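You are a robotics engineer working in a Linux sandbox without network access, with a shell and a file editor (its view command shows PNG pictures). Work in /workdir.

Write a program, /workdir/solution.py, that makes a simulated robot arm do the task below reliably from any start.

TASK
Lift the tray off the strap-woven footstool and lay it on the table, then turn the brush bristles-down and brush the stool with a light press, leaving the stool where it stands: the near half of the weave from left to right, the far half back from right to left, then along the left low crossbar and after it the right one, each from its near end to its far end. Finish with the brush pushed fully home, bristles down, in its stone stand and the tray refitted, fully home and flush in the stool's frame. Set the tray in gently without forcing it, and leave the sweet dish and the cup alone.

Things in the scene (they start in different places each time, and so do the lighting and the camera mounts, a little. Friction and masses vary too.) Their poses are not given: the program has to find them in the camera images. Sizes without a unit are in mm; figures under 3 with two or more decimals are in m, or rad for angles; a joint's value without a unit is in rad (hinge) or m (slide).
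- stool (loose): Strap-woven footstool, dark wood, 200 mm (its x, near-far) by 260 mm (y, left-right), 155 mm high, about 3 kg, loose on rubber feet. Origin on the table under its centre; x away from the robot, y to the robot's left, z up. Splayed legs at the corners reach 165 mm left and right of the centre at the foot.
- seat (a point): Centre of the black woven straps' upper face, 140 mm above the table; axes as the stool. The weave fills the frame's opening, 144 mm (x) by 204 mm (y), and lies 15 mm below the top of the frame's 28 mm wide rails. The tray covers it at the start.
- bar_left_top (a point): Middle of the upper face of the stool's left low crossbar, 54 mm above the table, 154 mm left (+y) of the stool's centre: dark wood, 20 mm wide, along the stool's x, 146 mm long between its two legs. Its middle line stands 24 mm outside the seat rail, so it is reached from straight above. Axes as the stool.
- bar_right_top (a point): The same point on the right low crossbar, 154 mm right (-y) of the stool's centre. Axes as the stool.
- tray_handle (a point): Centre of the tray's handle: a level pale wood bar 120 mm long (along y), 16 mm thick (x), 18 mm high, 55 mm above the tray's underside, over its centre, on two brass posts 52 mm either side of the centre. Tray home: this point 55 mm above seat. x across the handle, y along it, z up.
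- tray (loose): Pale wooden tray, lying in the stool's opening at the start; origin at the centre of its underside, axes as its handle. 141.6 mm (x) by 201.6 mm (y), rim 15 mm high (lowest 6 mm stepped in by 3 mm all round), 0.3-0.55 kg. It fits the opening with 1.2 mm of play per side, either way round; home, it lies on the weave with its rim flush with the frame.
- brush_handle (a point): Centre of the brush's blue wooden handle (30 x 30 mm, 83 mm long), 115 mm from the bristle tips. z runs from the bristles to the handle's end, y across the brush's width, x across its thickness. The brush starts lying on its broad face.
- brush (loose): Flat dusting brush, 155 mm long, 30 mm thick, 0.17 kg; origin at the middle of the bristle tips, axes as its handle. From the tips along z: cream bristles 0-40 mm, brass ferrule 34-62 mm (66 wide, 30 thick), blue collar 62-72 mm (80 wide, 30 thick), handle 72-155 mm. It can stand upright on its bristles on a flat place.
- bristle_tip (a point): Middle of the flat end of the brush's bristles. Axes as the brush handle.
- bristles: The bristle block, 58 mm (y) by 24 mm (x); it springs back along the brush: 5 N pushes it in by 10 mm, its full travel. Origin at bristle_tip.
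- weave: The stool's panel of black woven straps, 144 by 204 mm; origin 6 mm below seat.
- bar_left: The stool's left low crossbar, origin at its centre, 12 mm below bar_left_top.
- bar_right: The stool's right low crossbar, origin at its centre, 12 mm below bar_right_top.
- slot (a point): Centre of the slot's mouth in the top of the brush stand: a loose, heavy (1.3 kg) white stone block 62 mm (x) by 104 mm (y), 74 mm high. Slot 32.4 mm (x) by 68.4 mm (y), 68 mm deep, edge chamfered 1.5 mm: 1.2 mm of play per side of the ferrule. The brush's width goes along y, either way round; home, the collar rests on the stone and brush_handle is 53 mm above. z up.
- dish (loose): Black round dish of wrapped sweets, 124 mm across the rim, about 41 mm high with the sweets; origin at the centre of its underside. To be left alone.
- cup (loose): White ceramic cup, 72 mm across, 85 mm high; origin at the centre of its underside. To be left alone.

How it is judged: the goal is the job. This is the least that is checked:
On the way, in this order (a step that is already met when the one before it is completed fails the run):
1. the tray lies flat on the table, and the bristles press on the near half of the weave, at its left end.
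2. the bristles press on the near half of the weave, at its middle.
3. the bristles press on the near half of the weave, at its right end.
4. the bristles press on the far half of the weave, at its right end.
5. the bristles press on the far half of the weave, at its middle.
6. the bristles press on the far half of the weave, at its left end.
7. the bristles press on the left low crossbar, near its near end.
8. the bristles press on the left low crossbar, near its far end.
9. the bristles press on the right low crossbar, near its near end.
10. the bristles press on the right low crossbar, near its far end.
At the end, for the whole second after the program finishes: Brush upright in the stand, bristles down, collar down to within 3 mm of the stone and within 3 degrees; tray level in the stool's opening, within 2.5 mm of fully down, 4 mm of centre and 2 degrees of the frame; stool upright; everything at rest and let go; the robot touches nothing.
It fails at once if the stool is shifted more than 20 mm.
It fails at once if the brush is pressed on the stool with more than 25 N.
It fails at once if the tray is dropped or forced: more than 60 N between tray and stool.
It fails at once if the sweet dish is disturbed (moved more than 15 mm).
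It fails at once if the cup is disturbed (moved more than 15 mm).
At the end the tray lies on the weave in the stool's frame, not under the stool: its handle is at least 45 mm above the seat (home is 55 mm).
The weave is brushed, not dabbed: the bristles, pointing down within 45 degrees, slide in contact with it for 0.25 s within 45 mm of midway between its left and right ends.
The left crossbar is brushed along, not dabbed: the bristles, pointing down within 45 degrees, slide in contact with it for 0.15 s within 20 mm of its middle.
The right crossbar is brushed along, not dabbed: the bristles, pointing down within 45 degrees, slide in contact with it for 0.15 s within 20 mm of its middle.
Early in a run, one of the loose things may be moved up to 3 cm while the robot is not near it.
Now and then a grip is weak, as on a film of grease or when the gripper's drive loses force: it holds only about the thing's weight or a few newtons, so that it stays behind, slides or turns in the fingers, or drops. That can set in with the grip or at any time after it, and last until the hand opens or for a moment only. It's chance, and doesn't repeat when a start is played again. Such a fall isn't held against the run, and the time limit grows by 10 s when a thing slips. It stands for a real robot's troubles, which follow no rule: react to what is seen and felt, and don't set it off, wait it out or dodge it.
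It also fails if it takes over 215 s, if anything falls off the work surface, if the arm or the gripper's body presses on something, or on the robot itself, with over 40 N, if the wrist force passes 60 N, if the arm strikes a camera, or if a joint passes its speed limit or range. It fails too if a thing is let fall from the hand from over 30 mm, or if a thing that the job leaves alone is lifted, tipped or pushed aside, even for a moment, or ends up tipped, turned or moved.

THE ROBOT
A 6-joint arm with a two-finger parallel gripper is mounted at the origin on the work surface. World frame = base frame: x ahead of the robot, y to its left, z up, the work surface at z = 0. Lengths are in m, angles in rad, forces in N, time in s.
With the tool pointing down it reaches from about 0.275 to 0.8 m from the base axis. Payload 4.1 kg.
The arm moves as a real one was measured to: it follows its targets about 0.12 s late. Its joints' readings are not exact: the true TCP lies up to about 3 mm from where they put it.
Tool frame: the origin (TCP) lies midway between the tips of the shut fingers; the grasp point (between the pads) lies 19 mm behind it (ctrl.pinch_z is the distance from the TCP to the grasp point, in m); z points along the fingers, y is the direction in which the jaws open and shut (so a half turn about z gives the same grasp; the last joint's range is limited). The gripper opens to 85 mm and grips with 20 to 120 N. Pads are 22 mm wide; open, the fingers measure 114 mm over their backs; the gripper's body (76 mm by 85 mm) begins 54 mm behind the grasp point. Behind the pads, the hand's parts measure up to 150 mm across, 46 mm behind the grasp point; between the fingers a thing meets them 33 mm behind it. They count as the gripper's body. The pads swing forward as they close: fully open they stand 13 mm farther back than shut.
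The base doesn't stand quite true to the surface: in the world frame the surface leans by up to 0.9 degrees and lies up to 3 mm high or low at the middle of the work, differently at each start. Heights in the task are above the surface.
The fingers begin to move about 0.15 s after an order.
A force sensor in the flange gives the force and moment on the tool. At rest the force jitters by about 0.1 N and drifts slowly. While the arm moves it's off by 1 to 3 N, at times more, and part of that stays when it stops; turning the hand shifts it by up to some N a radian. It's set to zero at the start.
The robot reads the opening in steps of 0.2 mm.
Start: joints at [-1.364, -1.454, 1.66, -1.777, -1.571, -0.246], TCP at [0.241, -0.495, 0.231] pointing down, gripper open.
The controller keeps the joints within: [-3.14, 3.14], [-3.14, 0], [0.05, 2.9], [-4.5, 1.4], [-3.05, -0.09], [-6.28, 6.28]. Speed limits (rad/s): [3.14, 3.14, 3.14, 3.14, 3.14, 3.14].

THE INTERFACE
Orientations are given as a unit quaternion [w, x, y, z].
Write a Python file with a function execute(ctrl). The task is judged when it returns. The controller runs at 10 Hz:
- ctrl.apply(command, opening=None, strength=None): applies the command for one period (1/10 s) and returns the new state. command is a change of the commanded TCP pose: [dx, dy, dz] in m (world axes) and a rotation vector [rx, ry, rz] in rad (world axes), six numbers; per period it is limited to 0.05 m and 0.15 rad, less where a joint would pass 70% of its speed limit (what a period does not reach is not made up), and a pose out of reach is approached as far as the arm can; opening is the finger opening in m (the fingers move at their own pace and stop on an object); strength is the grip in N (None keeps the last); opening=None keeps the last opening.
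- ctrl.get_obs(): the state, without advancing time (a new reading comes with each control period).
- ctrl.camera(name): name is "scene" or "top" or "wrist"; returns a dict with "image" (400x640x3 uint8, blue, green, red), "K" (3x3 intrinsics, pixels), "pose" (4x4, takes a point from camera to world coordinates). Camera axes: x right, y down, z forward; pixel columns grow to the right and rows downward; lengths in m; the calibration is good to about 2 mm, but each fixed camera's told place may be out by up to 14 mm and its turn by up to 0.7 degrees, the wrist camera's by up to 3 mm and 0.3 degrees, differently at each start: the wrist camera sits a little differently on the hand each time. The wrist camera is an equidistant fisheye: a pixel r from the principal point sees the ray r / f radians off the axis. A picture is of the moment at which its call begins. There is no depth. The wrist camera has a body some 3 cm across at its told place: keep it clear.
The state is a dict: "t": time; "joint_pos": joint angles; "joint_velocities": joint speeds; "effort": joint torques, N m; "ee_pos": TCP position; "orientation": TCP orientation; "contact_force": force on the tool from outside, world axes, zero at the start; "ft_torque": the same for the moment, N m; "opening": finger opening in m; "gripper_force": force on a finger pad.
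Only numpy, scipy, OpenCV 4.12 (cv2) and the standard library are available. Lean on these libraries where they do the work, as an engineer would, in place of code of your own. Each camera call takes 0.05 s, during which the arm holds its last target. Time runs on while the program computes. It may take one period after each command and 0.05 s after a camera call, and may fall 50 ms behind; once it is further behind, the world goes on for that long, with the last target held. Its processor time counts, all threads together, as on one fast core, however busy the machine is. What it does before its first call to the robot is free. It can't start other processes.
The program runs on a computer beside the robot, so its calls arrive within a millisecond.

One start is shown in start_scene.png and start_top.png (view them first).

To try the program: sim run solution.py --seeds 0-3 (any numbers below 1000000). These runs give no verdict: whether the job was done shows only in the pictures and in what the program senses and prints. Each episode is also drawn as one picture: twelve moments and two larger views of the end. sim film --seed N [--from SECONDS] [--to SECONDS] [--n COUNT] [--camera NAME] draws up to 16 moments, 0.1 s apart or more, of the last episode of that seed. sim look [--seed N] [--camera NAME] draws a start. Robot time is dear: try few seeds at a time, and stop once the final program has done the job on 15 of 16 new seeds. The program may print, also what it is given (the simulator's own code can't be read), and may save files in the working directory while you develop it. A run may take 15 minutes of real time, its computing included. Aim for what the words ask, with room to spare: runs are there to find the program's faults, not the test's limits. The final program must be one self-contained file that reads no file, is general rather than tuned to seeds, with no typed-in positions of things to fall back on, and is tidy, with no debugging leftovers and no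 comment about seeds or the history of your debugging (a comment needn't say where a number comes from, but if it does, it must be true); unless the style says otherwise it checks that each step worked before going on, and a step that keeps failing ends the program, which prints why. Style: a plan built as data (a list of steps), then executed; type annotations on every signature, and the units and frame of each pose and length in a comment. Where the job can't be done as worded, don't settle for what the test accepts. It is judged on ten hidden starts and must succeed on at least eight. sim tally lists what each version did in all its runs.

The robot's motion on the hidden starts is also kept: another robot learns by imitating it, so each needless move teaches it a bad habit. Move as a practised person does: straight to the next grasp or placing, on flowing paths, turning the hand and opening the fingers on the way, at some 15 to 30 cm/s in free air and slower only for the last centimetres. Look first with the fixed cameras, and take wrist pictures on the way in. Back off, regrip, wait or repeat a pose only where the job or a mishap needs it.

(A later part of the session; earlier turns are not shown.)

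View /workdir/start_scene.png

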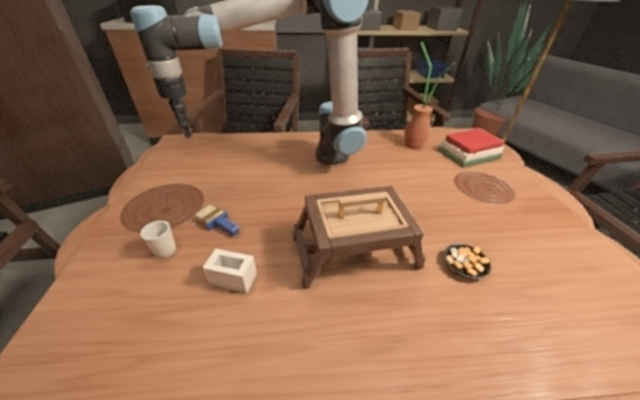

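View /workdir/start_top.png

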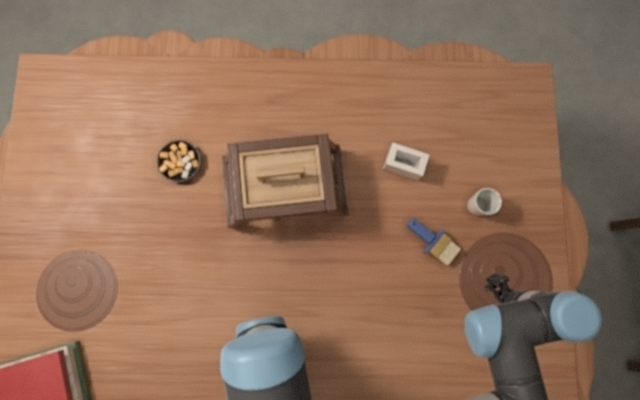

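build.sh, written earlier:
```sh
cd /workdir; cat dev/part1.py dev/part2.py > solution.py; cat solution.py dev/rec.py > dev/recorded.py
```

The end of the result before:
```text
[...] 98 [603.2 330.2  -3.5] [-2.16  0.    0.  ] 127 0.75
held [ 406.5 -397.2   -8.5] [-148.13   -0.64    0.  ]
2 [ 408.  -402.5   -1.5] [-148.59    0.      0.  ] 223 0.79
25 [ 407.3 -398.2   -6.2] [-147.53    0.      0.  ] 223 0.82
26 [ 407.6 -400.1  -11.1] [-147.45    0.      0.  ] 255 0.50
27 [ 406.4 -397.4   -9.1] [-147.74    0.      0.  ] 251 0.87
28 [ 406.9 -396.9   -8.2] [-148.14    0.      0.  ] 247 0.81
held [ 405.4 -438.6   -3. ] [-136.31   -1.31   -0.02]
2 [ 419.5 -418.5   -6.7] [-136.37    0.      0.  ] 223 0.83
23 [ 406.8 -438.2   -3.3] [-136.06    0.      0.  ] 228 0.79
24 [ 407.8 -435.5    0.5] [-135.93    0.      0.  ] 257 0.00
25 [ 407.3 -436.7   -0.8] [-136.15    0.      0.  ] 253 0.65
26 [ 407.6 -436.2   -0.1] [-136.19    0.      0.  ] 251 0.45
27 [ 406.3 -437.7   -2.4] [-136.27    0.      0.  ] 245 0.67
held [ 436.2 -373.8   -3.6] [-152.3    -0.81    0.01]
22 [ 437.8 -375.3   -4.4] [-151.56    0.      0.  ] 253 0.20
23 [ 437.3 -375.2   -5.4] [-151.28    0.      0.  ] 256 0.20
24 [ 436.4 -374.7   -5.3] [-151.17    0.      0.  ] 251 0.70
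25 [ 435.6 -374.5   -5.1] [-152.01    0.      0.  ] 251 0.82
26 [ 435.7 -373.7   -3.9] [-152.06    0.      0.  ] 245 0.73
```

```bash
cd /workdir; cat > dev/t13.py <<'E'
from t12 import *
R3,R2,R1=load(3),load(2),load(1)
def eo(G,cw,half,off=8):
  def edge_offsets(view,where,normal,reach):
    steps=np.arange(-reach-1.5,reach+1.6,.5);line=where[:,None]+steps[:,None]*normal[:,None];across=1.5*normal[:,None,::-1]*[1,-1]
    p=view.sample(line)+view.sample(line+across)+view.sample(line-across);p**=G;p/=G*p.mean(1,keepdims=True)
    slope=p[:,4:]-p[:,:-4] if half==2 else (p[:,3:-1]-p[:,1:-3])*1.6
    c=np.sqrt(slope.mean(-1)**2+cw*(np.diff(slope,axis=-1)**2).sum(-1));b,h,a=c[:,:-2],c[:,1:-1],c[:,2:];steps=steps[3:-3]
    m=h*((h>=b)&(h>a))*np.exp(-(steps/reach)**2);pk=np.arange(len(where)),m.argmax(1);bend=np.minimum(b[pk]-2*h[pk]+a[pk],-1e-6)
    return steps[pk[1]]+.5*np.clip((b[pk]-a[pk])/(2*bend),-.5,.5),h[pk]*(m[pk]>0)
  return edge_offsets
def inhand(r,ks,g0):
    out=[]
    for k in ks:
        v=view(r,k,'brush');T=v.screens[0][1];v.screens.append((S.STAND.solid,r['pics'][k]['poses']['stand']))
        f=S.fit_edges(S.PRESSED_BRUSH,T@g0,v,np.array([.005,.0003,.005,.003,.04,.003]),(5,3,2,2))
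        if f.seen>150:
            D=S.inv(g0)@S.inv(T)@f.pose;out.append([*(S.carry(D,np.array([[0,0,.034]]))[0]-[0,0,.034])[[0,2]]*1e3,np.degrees(D[0,2]),f.agreed])
    return np.array(out)
if __name__=='__main__':
  np.set_printoptions(precision=2)
  for G,cw,half in ((1.,4,2),(1.6,4,2),(2.2,4,2),(3,4,2),(2.2,1,2),(2.2,4,1),(2.2,1,1),(2.2,10,2)):
    S.edge_offsets=eo(G,cw,half);print('G',G,cw,half)
    for r,ks,kg,st,ends in ((R3,range(35,83,2),111,range(78,84),range(78,84)),(R2,range(46,98,2),100,range(92,98),range(92,98))):
        g0=r['pics'][kg]['grip'];a=inhand(r,ks,g0);e=inhand(r,ends,g0);P=[]
        B=tcp(r['pics'][kg]['obs'])@g0
        for k in st:
            v=view(r,k,'stand');T=S.Thing('',S.STAND,r['pics'][kg]['poses']['stand']).steady_pose
            for i in range(2):f=S.fit_edges(S.STAND,T,v,np.array([.01,.01,.005,.006,.006,.1]),(4,3,2));T=S.Thing('',S.STAND,f.pose).steady_pose
            P.append([*(S.inv(B)@T)[[0,2],3]*1e3,f.agreed])
        print('  mean',a.mean(0),'std',a.std(0)[:3],'end',e.mean(0),'stand',np.mean(P,0),'rel x %.2f'%(np.mean(P,0)[0]-e.mean(0)[0]))
E
python3 dev/t13.py
```

```text
G 1.0 4 2
  mean [ 0.01 -0.04 -0.63  0.86] std [0.41 0.41 0.3 ] end [-0.41 -0.71 -0.56  0.76] stand [  2.65 -13.72   0.67] rel x 3.05
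  mean [-0.51 -0.47  0.28  0.78] std [0.53 0.51 0.59] end [-0.01 -0.01 -0.36  0.92] stand [  0.3  -12.73   0.79] rel x 0.31
G 1.6 4 2
  mean [ 0.34  0.1  -0.71  0.86] std [0.5  0.3  0.43] end [-0.18 -0.37 -0.1   0.81] stand [  2.71 -13.96   0.7 ] rel x 2.89
  mean [-0.48 -0.47  0.48  0.77] std [0.5  0.44 0.55] end [ 0.22  0.13 -0.39  0.92] stand [  0.17 -12.89   0.78] rel x -0.05
G 2.2 4 2
  mean [ 0.66  0.22 -0.77  0.81] std [0.48 0.17 0.5 ] end [0.3  0.08 0.17 0.81] stand [  2.54 -14.12   0.67] rel x 2.23
  mean [-0.43 -0.46  0.51  0.81] std [0.58 0.48 0.56] end [ 0.45  0.27 -0.45  0.91] stand [  0.09 -13.02   0.76] rel x -0.36
G 3 4 2
  mean [ 0.88  0.39 -0.59  0.73] std [0.47 0.2  0.7 ] end [0.73 0.61 0.53 0.82] stand [  2.31 -14.37   0.65] rel x 1.58
  mean [-0.2  -0.3   0.49  0.79] std [0.7  0.61 0.55] end [ 0.72  0.44 -0.5   0.9 ] stand [  0.   -13.14   0.77] rel x -0.72
G 2.2 1 2
  mean [ 0.28  0.23 -0.59  0.81] std [0.47 0.5  0.44] end [-0.49 -0.49  0.46  0.79] stand [  2.63 -14.02   0.7 ] rel x 3.12
  mean [-0.27 -0.3   0.47  0.77] std [0.64 0.61 0.61] end [ 0.47  0.29 -0.61  0.93] stand [  0.17 -12.82   0.74] rel x -0.31
G 2.2 4 1
  mean [ 0.65  0.37 -0.76  0.81] std [0.56 0.27 0.64] end [ 0.35 -0.01 -0.2   0.79] stand [  2.27 -14.2    0.67] rel x 1.93
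  mean [-0.27 -0.36  0.51  0.84] std [0.49 0.4  0.61] end [ 0.53  0.24 -0.52  0.96] stand [  0.07 -13.15   0.77] rel x -0.46
G 2.2 1 1
  mean [ 0.21  0.22 -0.57  0.8 ] std [0.46 0.48 0.4 ] end [-0.34 -0.46  0.2   0.8 ] stand [  2.3  -14.11   0.68] rel x 2.64
  mean [-0.22 -0.28  0.57  0.8 ] std [0.56 0.51 0.69] end [ 0.5   0.22 -0.66  0.94] stand [  0.21 -12.87   0.73] rel x -0.29
G 2.2 10 2
  mean [ 0.86  0.32 -0.75  0.77] std [0.52 0.21 0.69] end [0.8  0.68 0.47 0.82] stand [  2.43 -14.23   0.64] rel x 1.63
  mean [-0.39 -0.44  0.46  0.79] std [0.68 0.56 0.47] end [ 0.53  0.32 -0.29  0.82] stand [  0.03 -13.14   0.77] rel x -0.50
```

```bash
cd /workdir; cat > dev/t14.py <<'E'
from t13 import *
log,pics=pickle.load(open('dev/fly.pkl','rb'));W=[dict(c,held=None,poses=R1['pics'][2]['poses']) for c in pics if c['name']=='wrist']
F=dict(pics=W,mount=R1['mount']);np.set_printoptions(precision=2)
def scale(r,ks,name,T0):
    sh=getattr(S,name.upper());E=[];C=[];ag=[]
    for k in ks:
        v=view(r,k,name);T=S.Thing('',sh,T0).steady_pose;A=np.abs(sh.rest[:3,:3].T)
        for i in range(3):f=S.fit_edges(sh,T,v,np.r_[A@[.01,.01,.008],A@[.006,.006,.1]],(6,4,3,2));T=S.Thing('',sh,f.pose).steady_pose
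        if f.agreed>.5 and f.seen>100:E.append(v.eye);C.append(S.carry(T,np.array([[.015,0,.05]] if name=='brush' else [[0,0,.074]]))[0]);ag.append(f.agreed)
    E,C=np.array(E),np.array(C)
    if len(E)<2:return
    A=np.vstack([np.c_[np.eye(3),-(c-e)] for e,c in zip(E,C)]);x=np.linalg.lstsq(A,E.ravel(),rcond=None)[0]
    print('  ',name,len(E),'k=%.4f'%x[3],x[:3]*1e3,'rms %.2f'%(np.std(A@x-E.ravel())*1e3),'ag %.2f'%np.mean(ag))
for G in (1.6,2.2):
    S.edge_offsets=eo(G,4,2);print(G)
    scale(F,range(5),'brush',R1['pics'][2]['poses']['brush'])
    scale(F,(15,16,22,23),'brush',R1['pics'][27]['poses']['brush'])
    for r in (R1,R2,R3):scale(r,range(1,5),'brush',r['pics'][2]['poses']['brush'])
    scale(R1,range(22,27),'brush',R1['pics'][27]['poses']['brush']);scale(R2,range(23,28),'brush',R2['pics'][28]['poses']['brush']);scale(R3,range(25,29),'brush',R3['pics'][29]['poses']['brush'])
    T=S.shift(.637,-.325,-.002)@S.turn(z=np.radians(-14.8))
    scale(F,range(1,6),'stand',T);scale(F,(15,24,31,34),'stand',T);scale(R3,range(1,6),'stand',R3['pics'][100]['poses']['stand']);scale(R3,range(77,84),'stand',R3['pics'][100]['poses']['stand']);scale(R2,range(91,99),'stand',R2['pics'][100]['poses']['stand'])
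ims=[]
for r,k in ((R3,80),(R2,95)):
    v=view(r,k,'stand');p=r['pics'][k];ims.append(draw(S,v,[(S.PRESSED_BRUSH,tcp(p['obs'])@p['grip']),(S.STAND,p['poses']['stand'])],5,(235,20,435,220)))
cv2.imwrite('pics/z.png',grid(ims,2))
E
python3 dev/t14.py
```

View /workdir/pics/z.png

```text
1.6
   brush 5 k=0.9939 [ 402.19 -402.14   28.99] rms 1.98 ag 0.80
   brush 3 k=0.9919 [ 410.89 -388.73   27.63] rms 1.56 ag 0.62
Traceback (most recent call last):
  File "/workdir/dev/t14.py", line 18, in <module>
    for r in (R1,R2,R3):scale(r,range(1,5),'brush',r['pics'][2]['poses']['brush'])
                        ~~~~~^^^^^^^^^^^^^^^^^^^^^^^^^^^^^^^^^^^^^^^^^^^^^^^^^^^^^
  File "/workdir/dev/t14.py", line 7, in scale
    v=view(r,k,name);T=S.Thing('',sh,T0).steady_pose;A=np.abs(sh.rest[:3,:3].T)
  File "/workdir/dev/t12.py", line 6, in view
    if thing!='stool':v.screens.append((S.STOOL.solid,c['poses']['stool']))
                                                      ~~~~~~~~~~^^^^^^^^^
KeyError: 'stool'
```

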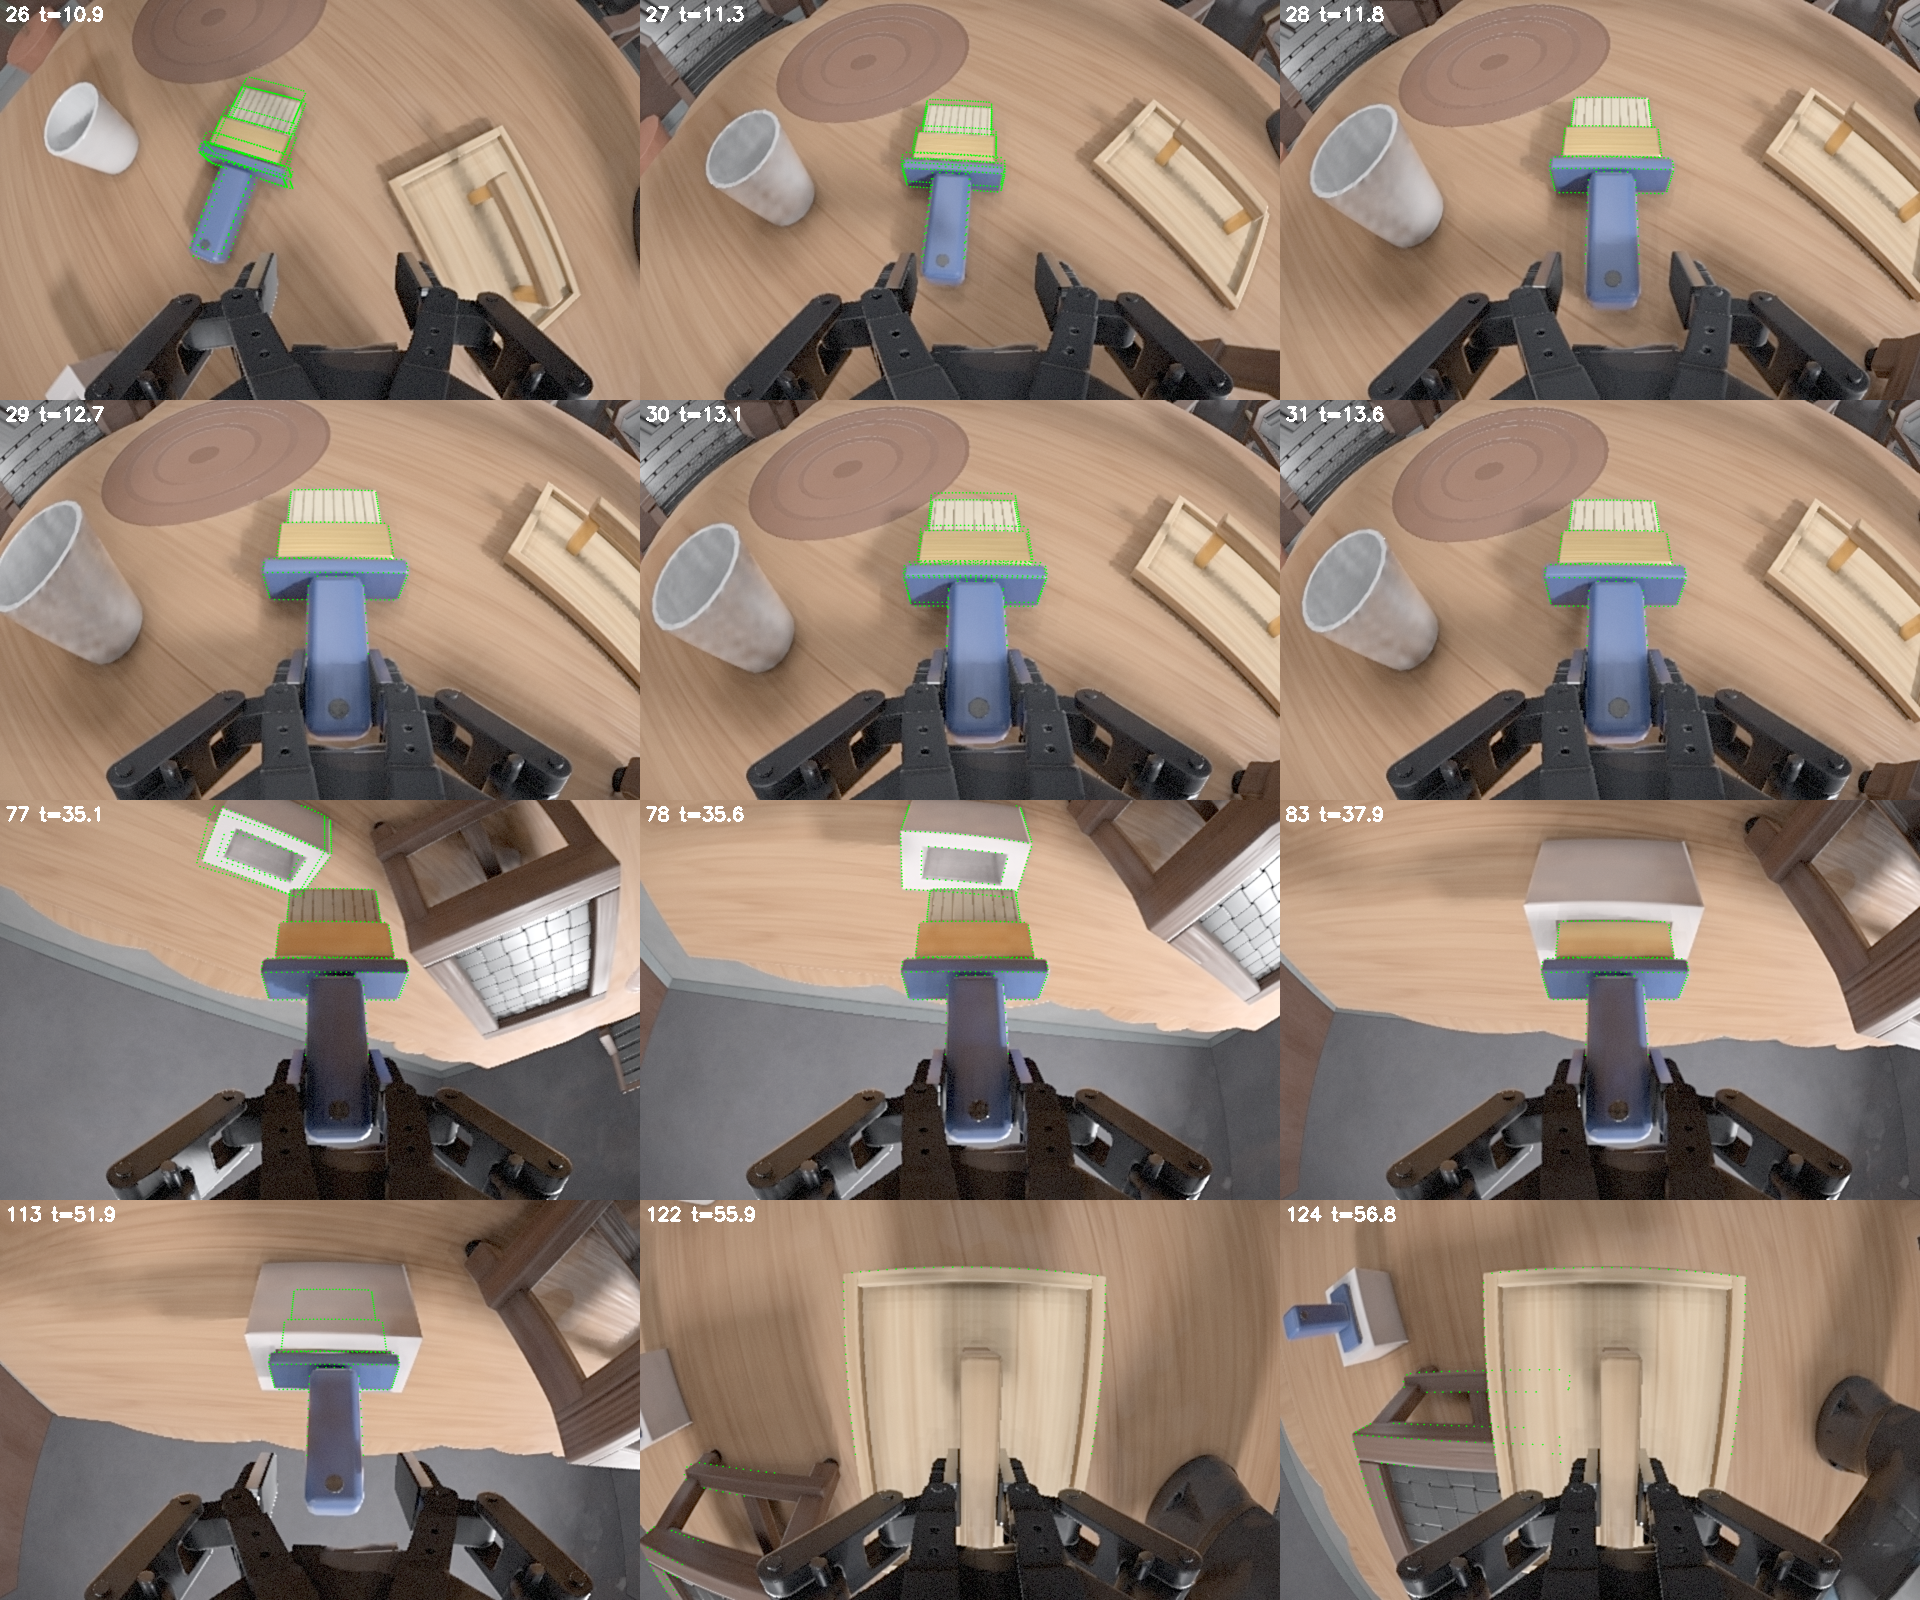

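```bash
cd /workdir; sed -i "s/if thing!='stool':/if thing!='stool' and c['poses']:/" dev/t12.py; python3 dev/t14.py
```

View /workdir/pics/z.png

```text
1.6
   brush 5 k=0.9939 [ 402.19 -402.14   28.99] rms 1.98 ag 0.80
   brush 3 k=0.9919 [ 410.89 -388.73   27.63] rms 1.56 ag 0.62
   brush 4 k=1.0018 [ 402.94 -401.75   27.4 ] rms 1.53 ag 0.87
   brush 4 k=0.9870 [ 395.76 -440.41   28.55] rms 0.75 ag 0.83
   brush 4 k=1.0241 [ 385.17 -413.73   16.35] rms 2.05 ag 0.85
   brush 3 k=0.9869 [ 410.86 -387.47   28.08] rms 0.26 ag 0.75
   brush 4 k=0.9900 [ 386.25 -456.94   29.88] rms 0.90 ag 0.69
   brush 3 k=0.9961 [ 381.68 -413.15   22.88] rms 0.80 ag 0.84
   stand 5 k=1.0070 [ 637.47 -326.03   71.37] rms 2.05 ag 0.79
   stand 4 k=1.0004 [ 636.6  -324.76   71.55] rms 0.59 ag 0.69
   stand 2 k=0.9991 [ 647.39 -295.45   70.81] rms 0.44 ag 0.69
   stand 7 k=1.0099 [ 648.37 -291.77   68.61] rms 0.27 ag 0.72
   stand 7 k=0.9995 [603.86 330.29  70.58] rms 0.26 ag 0.77
2.2
   brush 5 k=0.9925 [ 401.54 -402.85   29.17] rms 2.82 ag 0.75
   brush 2 k=1.1044 [ 418.19 -394.58  -14.05] rms 0.90 ag 0.70
   brush 4 k=1.0123 [ 403.1  -401.43   24.81] rms 1.96 ag 0.78
   brush 4 k=0.9822 [ 395.75 -440.5    28.55] rms 0.75 ag 0.82
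   brush 4 k=1.0218 [ 384.71 -414.12   17.64] rms 1.37 ag 0.79
   brush 3 k=0.9777 [ 411.72 -386.81   29.84] rms 0.18 ag 0.74
   brush 3 k=0.9788 [ 387.33 -455.62   31.89] rms 1.11 ag 0.69
   brush 2 k=0.9961 [ 381.69 -413.36   23.37] rms 0.72 ag 0.77
   stand 5 k=1.0051 [ 637.36 -326.1    71.29] rms 2.19 ag 0.77
   stand 4 k=0.9978 [ 636.57 -324.73   71.41] rms 0.64 ag 0.71
   stand 2 k=1.0029 [ 648.7  -295.19   69.19] rms 0.24 ag 0.67
   stand 7 k=1.0055 [ 647.91 -291.82   69.14] rms 0.26 ag 0.70
   stand 7 k=1.0003 [604.04 330.28  70.36] rms 0.26 ag 0.77
```

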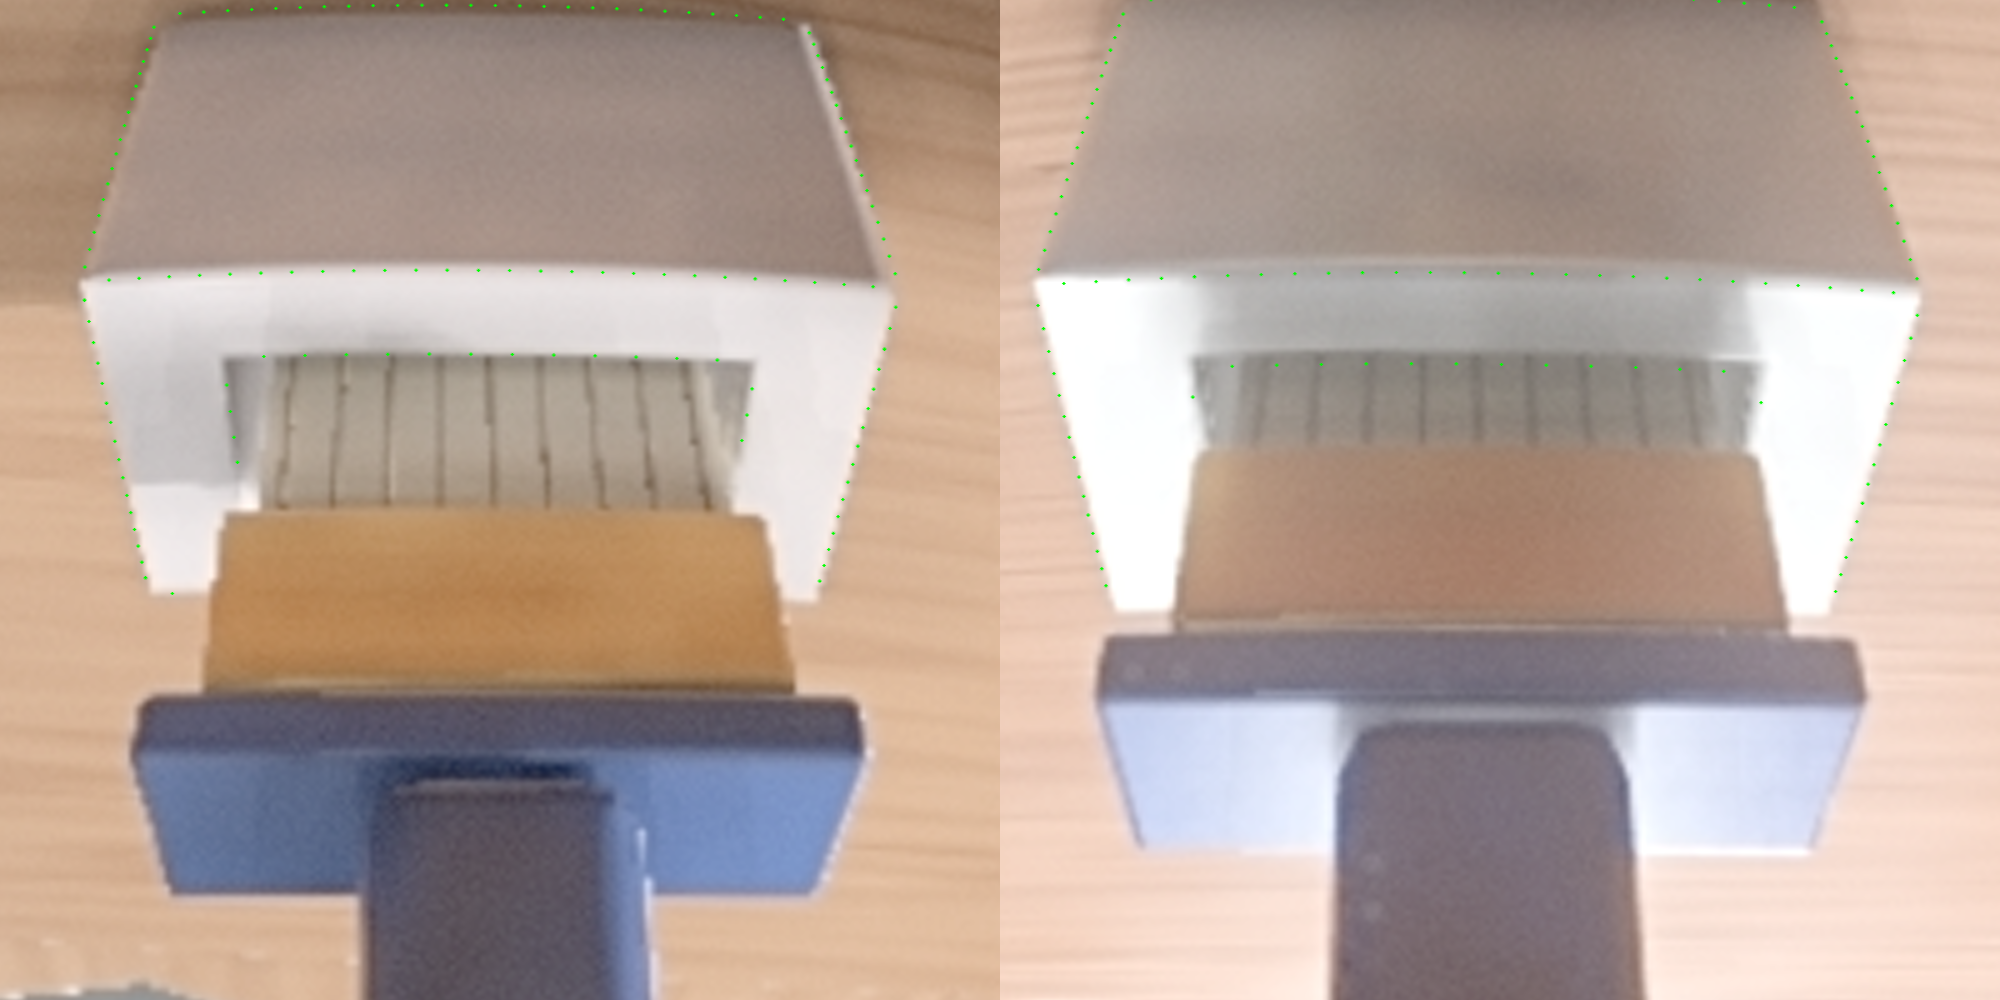

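```bash
cd /workdir; cat > dev/t15.py <<'E'
from t13 import *
from dataclasses import replace
src=open('dev/t14.py').read();exec(src[src.index('log,pics'):src.index('for G in')])
for bf,bc,bb,bs in ((1,1,0,1),(2,2,0,1),(2,2,1,1.5),(2.5,2.5,1,.5),(3,2,1,1),(2,3,1,1)):
    rig=S.joined(S.edges(S.FERRULE,2.5,bf,S.BROAD,False),S.edges(S.COLLAR,3,bc,S.BROAD+S.TOP,False),S.edges(S.HANDLE,6,5,S.BROAD,False))
    S.PRESSED_BRUSH=replace(S.BRUSH,edges=rig);S.BRUSH=replace(S.BRUSH,edges=S.joined(S.edges(S.BRISTLES,2.5,bb,S.BROAD,False),rig))
    S.STAND=replace(S.STAND,edges=S.joined(S.edges(S.STONE,4,bs,S.TOP),S.edges(S.MOUTH,6,marks=S.TOP,outline=False)))
    print(bf,bc,bb,bs)
    for r,ks,kg,st,ends in ((R3,range(35,83,2),111,range(78,84),range(78,84)),(R2,range(46,98,2),100,range(92,98),range(92,98))):
        g0=r['pics'][kg]['grip'];a=inhand(r,ks,g0);e=inhand(r,ends,g0);P=[]
        B=tcp(r['pics'][kg]['obs'])@g0
        for k in st:
            v=view(r,k,'stand');T=S.Thing('',S.STAND,r['pics'][kg]['poses']['stand']).steady_pose
            for i in range(2):f=S.fit_edges(S.STAND,T,v,np.array([.01,.01,.005,.006,.006,.1]),(4,3,2));T=S.Thing('',S.STAND,f.pose).steady_pose
            P.append([*(S.inv(B)@T)[[0,2],3]*1e3,f.agreed])
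        print('  mean',a.mean(0),'std',a.std(0)[:3],'end',e.mean(0),'stand',np.mean(P,0),'rel x %.2f'%(np.mean(P,0)[0]-e.mean(0)[0]))
    scale(R1,range(22,27),'brush',R1['pics'][27]['poses']['brush']);scale(R2,range(23,28),'brush',R2['pics'][28]['poses']['brush']);scale(R3,range(25,29),'brush',R3['pics'][29]['poses']['brush'])
E
python3 dev/t15.py; python3 dev/show.py 2 43.3 46.9 o
```

```text
1 1 0 1
  mean [ 0.34  0.1  -0.71  0.86] std [0.5  0.3  0.43] end [-0.18 -0.37 -0.1   0.81] stand [  2.71 -13.96   0.7 ] rel x 2.89
  mean [-0.48 -0.47  0.48  0.77] std [0.5  0.44 0.55] end [ 0.22  0.13 -0.39  0.92] stand [  0.17 -12.89   0.78] rel x -0.05
   brush 3 k=0.9869 [ 410.86 -387.47   28.08] rms 0.26 ag 0.75
   brush 4 k=0.9900 [ 386.25 -456.94   29.88] rms 0.90 ag 0.69
   brush 3 k=0.9961 [ 381.68 -413.15   22.88] rms 0.80 ag 0.84
2 2 0 1
  mean [ 1.48  0.89 -0.8   0.76] std [0.43 0.22 0.8 ] end [0.6  0.46 0.94 0.76] stand [  2.71 -13.96   0.7 ] rel x 2.11
  mean [0.92 0.49 0.22 0.73] std [0.42 0.38 0.5 ] end [ 1.25  0.81 -0.17  0.85] stand [  0.17 -12.89   0.78] rel x -1.08
   brush 3 k=0.9994 [ 410.23 -387.82   26.96] rms 0.41 ag 0.76
   brush 4 k=0.9958 [ 385.25 -457.75   29.31] rms 0.17 ag 0.72
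   brush 3 k=1.0011 [ 381.69 -413.17   22.9 ] rms 0.77 ag 0.77
2 2 1 1.5
  mean [ 1.48  0.89 -0.8   0.76] std [0.43 0.22 0.8 ] end [0.6  0.46 0.94 0.76] stand [  3.05 -13.55   0.69] rel x 2.45
  mean [0.92 0.49 0.22 0.73] std [0.42 0.38 0.5 ] end [ 1.25  0.81 -0.17  0.85] stand [  0.55 -12.43   0.78] rel x -0.70
   brush 3 k=1.0005 [ 410.42 -387.72   27.4 ] rms 0.35 ag 0.75
   brush 3 k=1.0003 [ 385.15 -457.86   29.28] rms 0.11 ag 0.69
   brush 3 k=0.9994 [ 382.07 -412.99   23.45] rms 0.56 ag 0.79
2.5 2.5 1 0.5
  mean [ 2.01  1.3  -0.77  0.75] std [0.58 0.22 1.07] end [0.97 0.85 1.44 0.76] stand [  2.35 -14.39   0.71] rel x 1.38
  mean [1.53 0.94 0.22 0.73] std [0.43 0.37 0.45] end [ 1.73  1.16 -0.3   0.81] stand [ -0.21 -13.37   0.78] rel x -1.94
   brush 3 k=1.0061 [ 410.08 -387.91   26.85] rms 0.43 ag 0.74
   brush 3 k=1.0027 [ 384.91 -457.99   29.3 ] rms 0.05 ag 0.68
   brush 3 k=1.0018 [ 382.09 -412.97   23.31] rms 0.59 ag 0.77
3 2 1 1
  mean [ 2.02  1.09 -0.96  0.78] std [0.76 0.23 0.86] end [1.18 0.66 0.62 0.82] stand [  2.71 -13.96   0.7 ] rel x 1.53
  mean [ 1.77  0.77 -0.38  0.72] std [0.47 0.41 0.57] end [ 1.92  0.97 -0.81  0.89] stand [  0.17 -12.89   0.78] rel x -1.75
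   brush 3 k=1.0063 [ 409.85 -388.06   26.57] rms 0.50 ag 0.72
   brush 2 k=0.9677 [ 389.15 -454.48   35.35] rms 0.03 ag 0.67
   brush 3 k=1.0022 [ 381.83 -413.1    23.14] rms 0.61 ag 0.76
2 3 1 1
  mean [ 1.91  1.49 -0.61  0.72] std [0.46 0.2  0.72] end [1.09 1.15 0.95 0.6 ] stand [  2.71 -13.96   0.7 ] rel x 1.62
  mean [1.17 1.   0.76 0.7 ] std [0.49 0.45 0.51] end [ 1.52  1.4  -0.03  0.69] stand [  0.17 -12.89   0.78] rel x -1.35
   brush 3 k=1.0057 [ 410.29 -387.79   27.07] rms 0.40 ag 0.70
   brush 3 k=1.0089 [ 384.34 -458.4    28.4 ] rms 0.07 ag 0.68
   brush 3 k=1.0006 [ 382.39 -412.87   23.58] rms 0.59 ag 0.77
43.39    [615.8 329.6 172.2] F[-6.7  2.  -4.5] M[0.07 1.54 0.01] op29.2 g89
43.49    [615.7 329.6 167.7] F[-6.3  2.6 -4.5] M[0.09 1.55 0.01] op29.2 g89
43.64    [615.7 329.6 163.1] F[-6.3  2.5 -4.7] M[0.1  1.53 0.01] op29.2 g89
43.74    [615.7 329.6 160.6] F[-7.2  2.7 -5.1] M[0.11 1.56 0.01] op29.2 g89
43.84    [615.7 329.6 158.5] F[-6.2  3.2 -4.8] M[ 0.09  1.56 -0.  ] op29.2 g89
43.94    [615.7 329.6 157.2] F[-7.1  2.4 -4.2] M[0.08 1.55 0.01] op29.2 g89
44.09    [615.7 329.6 156. ] F[-6.8  2.4 -4.2] M[0.09 1.54 0.02] op29.2 g89
44.19    [615.7 329.6 155.3] F[-6.6  2.6 -4.3] M[0.1  1.55 0.02] op29.2 g89
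44.29    [615.8 329.6 154.4] F[-6.8  3.1 -5.6] M[0.09 1.52 0.01] op29.2 g89
44.39    [615.8 329.6 152.8] F[-7.2  2.9 -4.6] M[0.09 1.53 0.03] op29.2 g89
44.54    [616.  329.6 150.6] F[-4.   2.1 -4.5] M[0.06 0.78 0.01] op29.2 g89
44.64    [615.9 329.5 147.4] F[-3.8  2.9 -4.5] M[0.06 0.77 0.01] op29.2 g89
44.74    [616.  329.5 143.4] F[-4.3  2.8 -5. ] M[0.07 0.83 0.02] op29.2 g89
44.84    [615.9 329.5 139.2] F[-3.5  2.2 -4.6] M[0.05 0.81 0.02] op29.2 g89
44.99    [615.9 329.5 134.9] F[-4.4  2.1 -4.4] M[0.05 0.87 0.  ] op29.2 g89
45.09    [615.9 329.5 132.7] F[-4.6  2.5 -4.7] M[0.06 0.8  0.01] op29.2 g89
45.19    [615.9 329.5 131. ] F[-3.9  2.9 -4.3] M[0.04 0.74 0.01] op29.2 g89
45.29    [615.9 329.5 129.9] F[-3.8  3.1 -3.9] M[0.06 0.84 0.01] op29.2 g89
45.44    [615.9 329.5 129.1] F[-3.6  2.8 -4. ] M[0.07 0.8  0.  ] op29.2 g89
45.54    [615.9 329.5 128.6] F[-3.5  2.8 -4.5] M[0.05 0.79 0.01] op29.2 g89
45.64    [615.9 329.5 128. ] F[-3.6  2.5 -4.7] M[0.07 0.79 0.01] op29.2 g89
45.74    [616.  329.5 127.4] F[-3.8  1.8 -4.4] M[0.06 0.76 0.03] op29.2 g89
45.89    [616.  329.5 126.8] F[-4.3  2.2 -4.4] M[0.06 0.76 0.02] op29.2 g89
45.99    [616.  329.5 126.3] F[-4.1  2.3 -4.1] M[0.04 0.75 0.01] op29.2 g89
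46.09    [615.9 329.5 125.6] F[-4.9  3.1 -4.5] M[0.06 0.83 0.01] op29.2 g89
46.19    [615.9 329.5 125. ] F[-4.6  2.2 -4.8] M[0.05 0.8  0.  ] op29.2 g89
46.34    [616.  329.6 124.6] F[-6.1  1.7 -0.7] M[-0.01  0.65 -0.11] op29.2 g90
46.44    [616.1 329.6 124.5] F[-7.7  1.8  2.8] M[-0.03  0.46 -0.14] op29.2 g90
46.54    [616.2 329.6 124.5] F[-7.6  1.9  1.8] M[ 0.03  0.61 -0.09] op29.2 g90
46.64    [616.1 329.6 124.6] F[-7.2  2.  -3.3] M[0.06 1.25 0.  ] op34.9 g0
46.74    [616.1 329.6 124.7] F[-6.9  2.3 -3. ] M[0.06 1.24 0.03] op49.6 g0
46.84    [615.6 329.6 125.1] F[-6.2  2.6 -3.6] M[0.08 1.23 0.01] op60.0 g0
```

```bash
cd /workdir; python3 dev/show.py 3 57.4 60.2 o | tail -12; python3 - <<'E'
def rep(s,a,b,n=1):
    assert s.count(a)>=1,a
    return s.replace(a,b)
s=open('dev/part1.py').read()
s=rep(s,"edges(FERRULE, 2.5, 1, BROAD","edges(FERRULE, 2.5, 2.5, BROAD")
s=rep(s,"edges(COLLAR, 3, 1, BROAD","edges(COLLAR, 3, 2.5, BROAD")
s=rep(s,"edges(BRISTLES, 2.5, 0, BROAD","edges(BRISTLES, 2.5, 1, BROAD")
s=rep(s,"edges(STONE, 4, 1.0, TOP)","edges(STONE, 4, 0.5, TOP)")
s=rep(s,"reaches: Sequence[float] = (8, 5, 3, 2)","reaches: Sequence[float] = (8, 6, 4, 3, 2)")
s=rep(s,"< 1.0) & (contrast","< 1.2) & (contrast")
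s=rep(s,"if group.sum() >= 8]","if group.sum() >= max(8, len(points) / 8)]")
s=rep(s,"agreed: float   # share of them that lie on an edge in the picture","agreed: float   # share of them that lie on an edge in the picture, in the worst direction")
open('dev/part1.py','w').write(s)
s=open('dev/part2.py').read()
s=rep(s,"TURN_RATE = 1.1 ","TURN_RATE = 1.0 ")
s=rep(s,"""        self.past.append((self.tcp""","""        self.clipped |= np.abs(self.state['joint_velocities']).max() > JOINT_SPEED
        if self.clipped and norm(step[:3]) < 0.004 and norm(step[3:]) < 0.01:
            self.commanded, self.clipped = displaced(self.tcp, 1.1 * step[:3], 1.1 * step[3:]), False
        self.past.append((self.tcp""")
s=rep(s,"""        self.opening: float =""","""        self.clipped = False  # the controller may have cut a command short: take the pose afresh
        self.opening: float =""")
s=rep(s,"BUMP = ","JOINT_SPEED = 2.1                                   # rad/s; commands are cut short at 2.2\nBUMP = ")
a=s.index("    def centre_between_walls");b=s.index("def contact_force")
s=s[:a]+'''    def centre_by_wall(self, direction: Array, play: float) -> None:
        """Feel for a wall along a level world direction, and go to where it is play (m) away."""
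        start = self.lead
        self.arrive(lambda: start, 0.0008)
        free = self.wrench
        if self.glide(lambda: shift(*(2 * play + 0.003) * direction) @ start, 0.008,
                      lambda: norm((self.wrench - free)[3:5]) > 0.35):
            wall = (self.tcp - start)[:3, 3] @ direction
            start = shift(*(wall - play) * direction) @ start
        self.halt(start)


'''+s[b:]
s=rep(s,"[0.01, 0.01, 0.002]","[0.01, 0.01, 0.004]")
s=rep(s,"""            fit = fit_edges(shape, guess, view, doubt, (5, 3, 2))
            tracking""","""            fit = fit_edges(shape, guess, view, doubt, (6, 4, 4, 3, 2))
            tracking""")
s=rep(s,"shift(x=offset, z=0.131)","shift(x=offset, z=GRIP_HEIGHT)").replace("shift(z=0.131)","shift(z=GRIP_HEIGHT)")
s=rep(s,"BRUSH_LENGTH = 0.155\n","BRUSH_LENGTH, GRIP_HEIGHT = 0.155, 0.128  # from the bristle tips\nTRAY_GRIP, BRUSH_GRIP = 50.0, 60.0  # N\n")
s=rep(s,"0.01 * max(pose","0.008 * max(pose")
s=rep(s,"0.03, 90)","0.03, BRUSH_GRIP)");s=rep(s,"0.016, 50)","0.016, TRAY_GRIP)")
s=rep(s,"""        scene.grip = self.first_grip = grip
        self.slipping = True
""","""        first_and_slight = not self.shifted and misfit(thing.shape, grip, self.first_grip) < 3 * SLIP
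        scene.grip, self.first_grip, self.shifted = grip, grip, True
        if thing is scene.brush and first_and_slight and not self.pressing:
            return
        self.slipping = True
""")
s=rep(s,"""        self.slipping = False                # it has moved in the fingers
""","""        self.shifted = False                 # it has moved in the fingers
        self.slipping = False                # so much or so often that the grip is not to be trusted
""")
s=rep(s,"self.slipping, self.committed, self.pressing, self.misses = False, False, False, 0","self.shifted = self.slipping = self.committed = self.pressing = False\n        self.misses = 0")
s=rep(s,"TRAY, scene.stool.pose @ shift(z=SEAT)","TRAY, self.taken_from")
s=rep(s,"""    overshoot: float  # how far below home it may be sent before it is felt to stop


STOOL_SOCKET, STAND_SOCKET = Socket(0.015, 0.009, 0.0), Socket(0.062, 0.028, 0.005)
""","""    play: tuple[float, float]            # per side along its x and y, between those two heights
    legs: Sequence[tuple[float, float]]  # (height, speed) on the way down: slow wherever it may catch


STOOL_SOCKET = Socket(0.015, 0.009, (0.0042, 0.0042),
                      [(0.017, 0.1), (0.0075, 0.009), (0.002, 0.025), (0.0003, CREEP)])
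STAND_SOCKET = Socket(0.062, 0.028, (0.0042, 0.0052),
                      [(0.065, 0.1), (0.03, 0.045), (0.025, 0.009), (0.002, 0.045), (-0.005, CREEP)])
""")
a=s.index("            legs = [(socket.mouth");b=s.index("            short = ")
s=s[:a]+'''            above = max((arm.lead - seated)[2, 3], 0.001)
            self.committed = True
            arm.lower([(shift(z=height) @ seated, speed) for height, speed in socket.legs if height < above], 6)
'''+s[b:]
s=rep(s,"""            for axis in home()[:3, :2].T:
                arm.centre_between_walls(axis)
""","""            for axis, play in zip(home()[:3, :2].T, socket.play):
                arm.centre_by_wall(axis, play)
""")
a=s.index("    def refit_tray");b=s.index("    def tray_in_stool")
s=s[:a]+'''    def refit_tray(self) -> None:
        scene = self.scene

        def as_seen() -> Pose:
            seat = scene.stool.steady_pose
            return displaced(seat, (self.tray_home - seat)[2, 3] * UP)

        def home() -> Pose:
            """Where the tray came from, unless the stool is seen to have moved since."""
            moved = norm((as_seen() - self.tray_home)[:3, 3]) > 0.007
            return nearest_way_round(as_seen() if moved else self.tray_home, scene.tray.pose)

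        self.watched = scene.stool
        self.travel(self.holding_at(lambda: shift(z=STOOL_SOCKET.mouth + ROOM) @ home()))
        self.watched = None
        try:
            self.insert(home, STOOL_SOCKET)
        except Trouble:
            self.tray_home = as_seen()
            raise
        self.let_go()

'''+s[b:]
open('dev/part2.py','w').write(s)
E
cat > dev/summ.py <<'E'
from tools import *
import sys
for n in sys.argv[1:]:
    r=load(n);O=r['obs'];t=np.array([o['t'] for o in O]);F=np.array([o['contact_force'] for o in O]);M=np.array([o['ft_torque'] for o in O]);g=np.array([o['gripper_force'] for o in O]);P=np.array([o['ee_pos'] for o in O]);op=np.array([o['opening'] for o in O])
    out=[];trav=0
    for e in r['ev']:
        if e[2]=='>' and e[3]=='lower':a=e[0]
        if e[2]=='<' and e[3]=='lower':
            m=(t>=a)&(t<=e[0]+.2);d=F[m]-np.median(F[m][:8],0);dm=M[m]-np.median(M[m][2:8],0);out.append('lower %.1fs Fz%.0f M%.1f'%(e[0]-a,d[:,2].max(),np.abs(dm[3:-4,:2]).max() if len(dm)>7 else 0))
        if e[2]=='<' and e[3]=='touch_down':out.append('td%.1f'%(1e3*float(e[4].split('(')[2].split(')')[0])))
        if e[2]=='>' and e[3]=='travel':trav+=1
        if e[2]=='<' and e[3]=='await_sighting' and e[4]=='False':out.append('NOSIGHT@%.1f'%e[0])
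    dips=[round(t[i],1) for i in range(2,len(g)-2) if g[i-1]>35 and g[i]<g[i-1]-6 and O[i]['op']==0]
    G=[np.linalg.inv(c['grip']) for c in r['pics'] if c['held']=='brush']
    v=np.linalg.norm(np.diff(P,axis=0),axis=1)/np.diff(t)
    print(n,'T%.1f travels %d'%(t[-1],trav),*out,'dips',dips,'grip',*[(x[[0,2],3]*1e3).round(1).tolist()+[round(np.degrees(np.arccos(-x[2,2])),1)] for x in (G[2:3]+G[-1:])],'vmax %.2f'%v.max())
E
sh dev/build.sh; sim run dev/recorded.py --seeds 3-6; python3 dev/summ.py 4 5 6 7
```

```text
58.95    [533.2 -21.8 177.4] F[-0.8 -0.2 -5.3] M[ 0.04 -0.04  0.01] op15.2 g49
59.05    [533.2 -21.8 176.2] F[-0.1 -0.9 -5.4] M[0.04 0.   0.02] op15.2 g49
59.20    [533.2 -21.8 174.7] F[-0.8 -0.1 -5.4] M[ 0.02 -0.01  0.01] op15.2 g49
59.30    [533.2 -21.8 173.6] F[-1.2 -0.5 -4.7] M[ 0.02 -0.    0.02] op15.2 g49
59.40    [533.2 -21.8 172.7] F[-0.4 -1.1 -4.8] M[0.03 0.   0.02] op15.2 g49
59.50    [533.3 -21.8 172.1] F[-0.8 -1.4 -3.9] M[ 0.08 -0.04  0.03] op15.2 g49
59.65    [533.4 -21.9 171.6] F[-1.1 -2.3 -1.3] M[0.13 0.06 0.04] op15.2 g49
59.75    [533.4 -21.9 171.4] F[-1.3 -2.2  0.2] M[0.14 0.09 0.05] op15.2 g50
59.85    [533.5 -21.9 171.4] F[-1.  -1.9  0.3] M[0.26 0.04 0.06] op15.2 g50
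59.95    [533.5 -22.  171.6] F[-0.1 -0.7  0.4] M[0.01 0.   0.02] op21.2 g0
60.05    [533.5 -22.  171.8] F[-0.7 -0.6  0.1] M[0.   0.01 0.01] op36.1 g0
60.15    [533.4 -22.  172.4] F[-1.4 -0.8 -0.1] M[-0.01  0.    0.02] op46.0 g0
seed 3: ran (48.33 s, 0.12 s of it while the program computed)
  peaks (forces smoothed over 0.04 s; joint_speed as a share of its limit): {'wrist_N': 7.93, 'joint_speed': 0.51}
  printed:
    Done in 47.0 s.
    /workdir/runs/r005.pkl end t=47.0
seed 4: ran (46.63 s, 0.12 s of it while the program computed)
  peaks (forces smoothed over 0.04 s; joint_speed as a share of its limit): {'wrist_N': 11.07, 'joint_speed': 0.57}
  printed:
    Done in 45.3 s.
    /workdir/runs/r004.pkl end t=45.3
seed 5: stopped at 50.75 s: the force at the wrist passed 60 N (50.75 s, 0.2 s of it while the program computed)
  peaks (forces smoothed over 0.04 s; joint_speed as a share of its limit): {'wrist_N': 60.58, 'joint_speed': 0.41}
  printed:
    5.0 s, lay the tray on the table: the hand bumped into something
    5.7 s, lay the tray on the table: the hand bumped into something
    6.1 s, lay the tray on the table: the hand bumped into something
    /workdir/runs/r007.pkl end t=50.7
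seed 6: ran (45.42 s, 0.17 s of it while the program computed)
  peaks (forces smoothed over 0.04 s; joint_speed as a share of its limit): {'wrist_N': 15.68, 'joint_speed': 0.41}
  printed:
    Done in 44.1 s.
    /workdir/runs/r006.pkl end t=44.1
seed 3 drawn, picture: /workdir/pics/film_28_3.png
seed 4 drawn, picture: /workdir/pics/film_28_4.png
seed 5 drawn, picture: /workdir/pics/film_28_5.png
seed 6 drawn, picture: /workdir/pics/film_28_6.png
4 run
4 T45.3 travels 9 lower 1.1s Fz6 M0.0 td2.2 td-0.4 td-0.9 td1.5 lower 3.2s Fz6 M0.0 lower 2.6s Fz4 M0.1 dips [] grip [-3.2, 116.1, np.float64(46.0)] [-4.1, 115.9, np.float64(45.7)] vmax 0.28
5 T47.0 travels 9 lower 2.3s Fz5 M0.0 td0.4 td1.0 td1.8 td0.2 lower 3.4s Fz9 M0.5 lower 2.1s Fz8 M0.1 dips [] grip [-5.6, 114.9, np.float64(45.0)] [-5.8, 114.9, np.float64(44.9)] vmax 0.27
6 T44.1 travels 9 lower 1.1s Fz17 M0.0 td1.8 td-0.9 td-0.1 td2.0 lower 3.0s Fz7 M0.1 lower 2.6s Fz5 M0.1 dips [] grip [-3.7, 115.4, np.float64(46.1)] [-3.8, 115.2, np.float64(46.3)] vmax 0.27
7 T50.7 travels 13 lower 3.6s Fz1 M0.1 NOSIGHT@20.3 td3.4 td-1.3 td0.6 td-1.6 lower 3.0s Fz9 M0.0 lower 0.5s Fz54 M0.0 dips [np.float64(5.8)] grip [-4.9, 115.1, np.float64(45.1)] [-4.4, 115.1, np.float64(45.6)] vmax 0.28
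```

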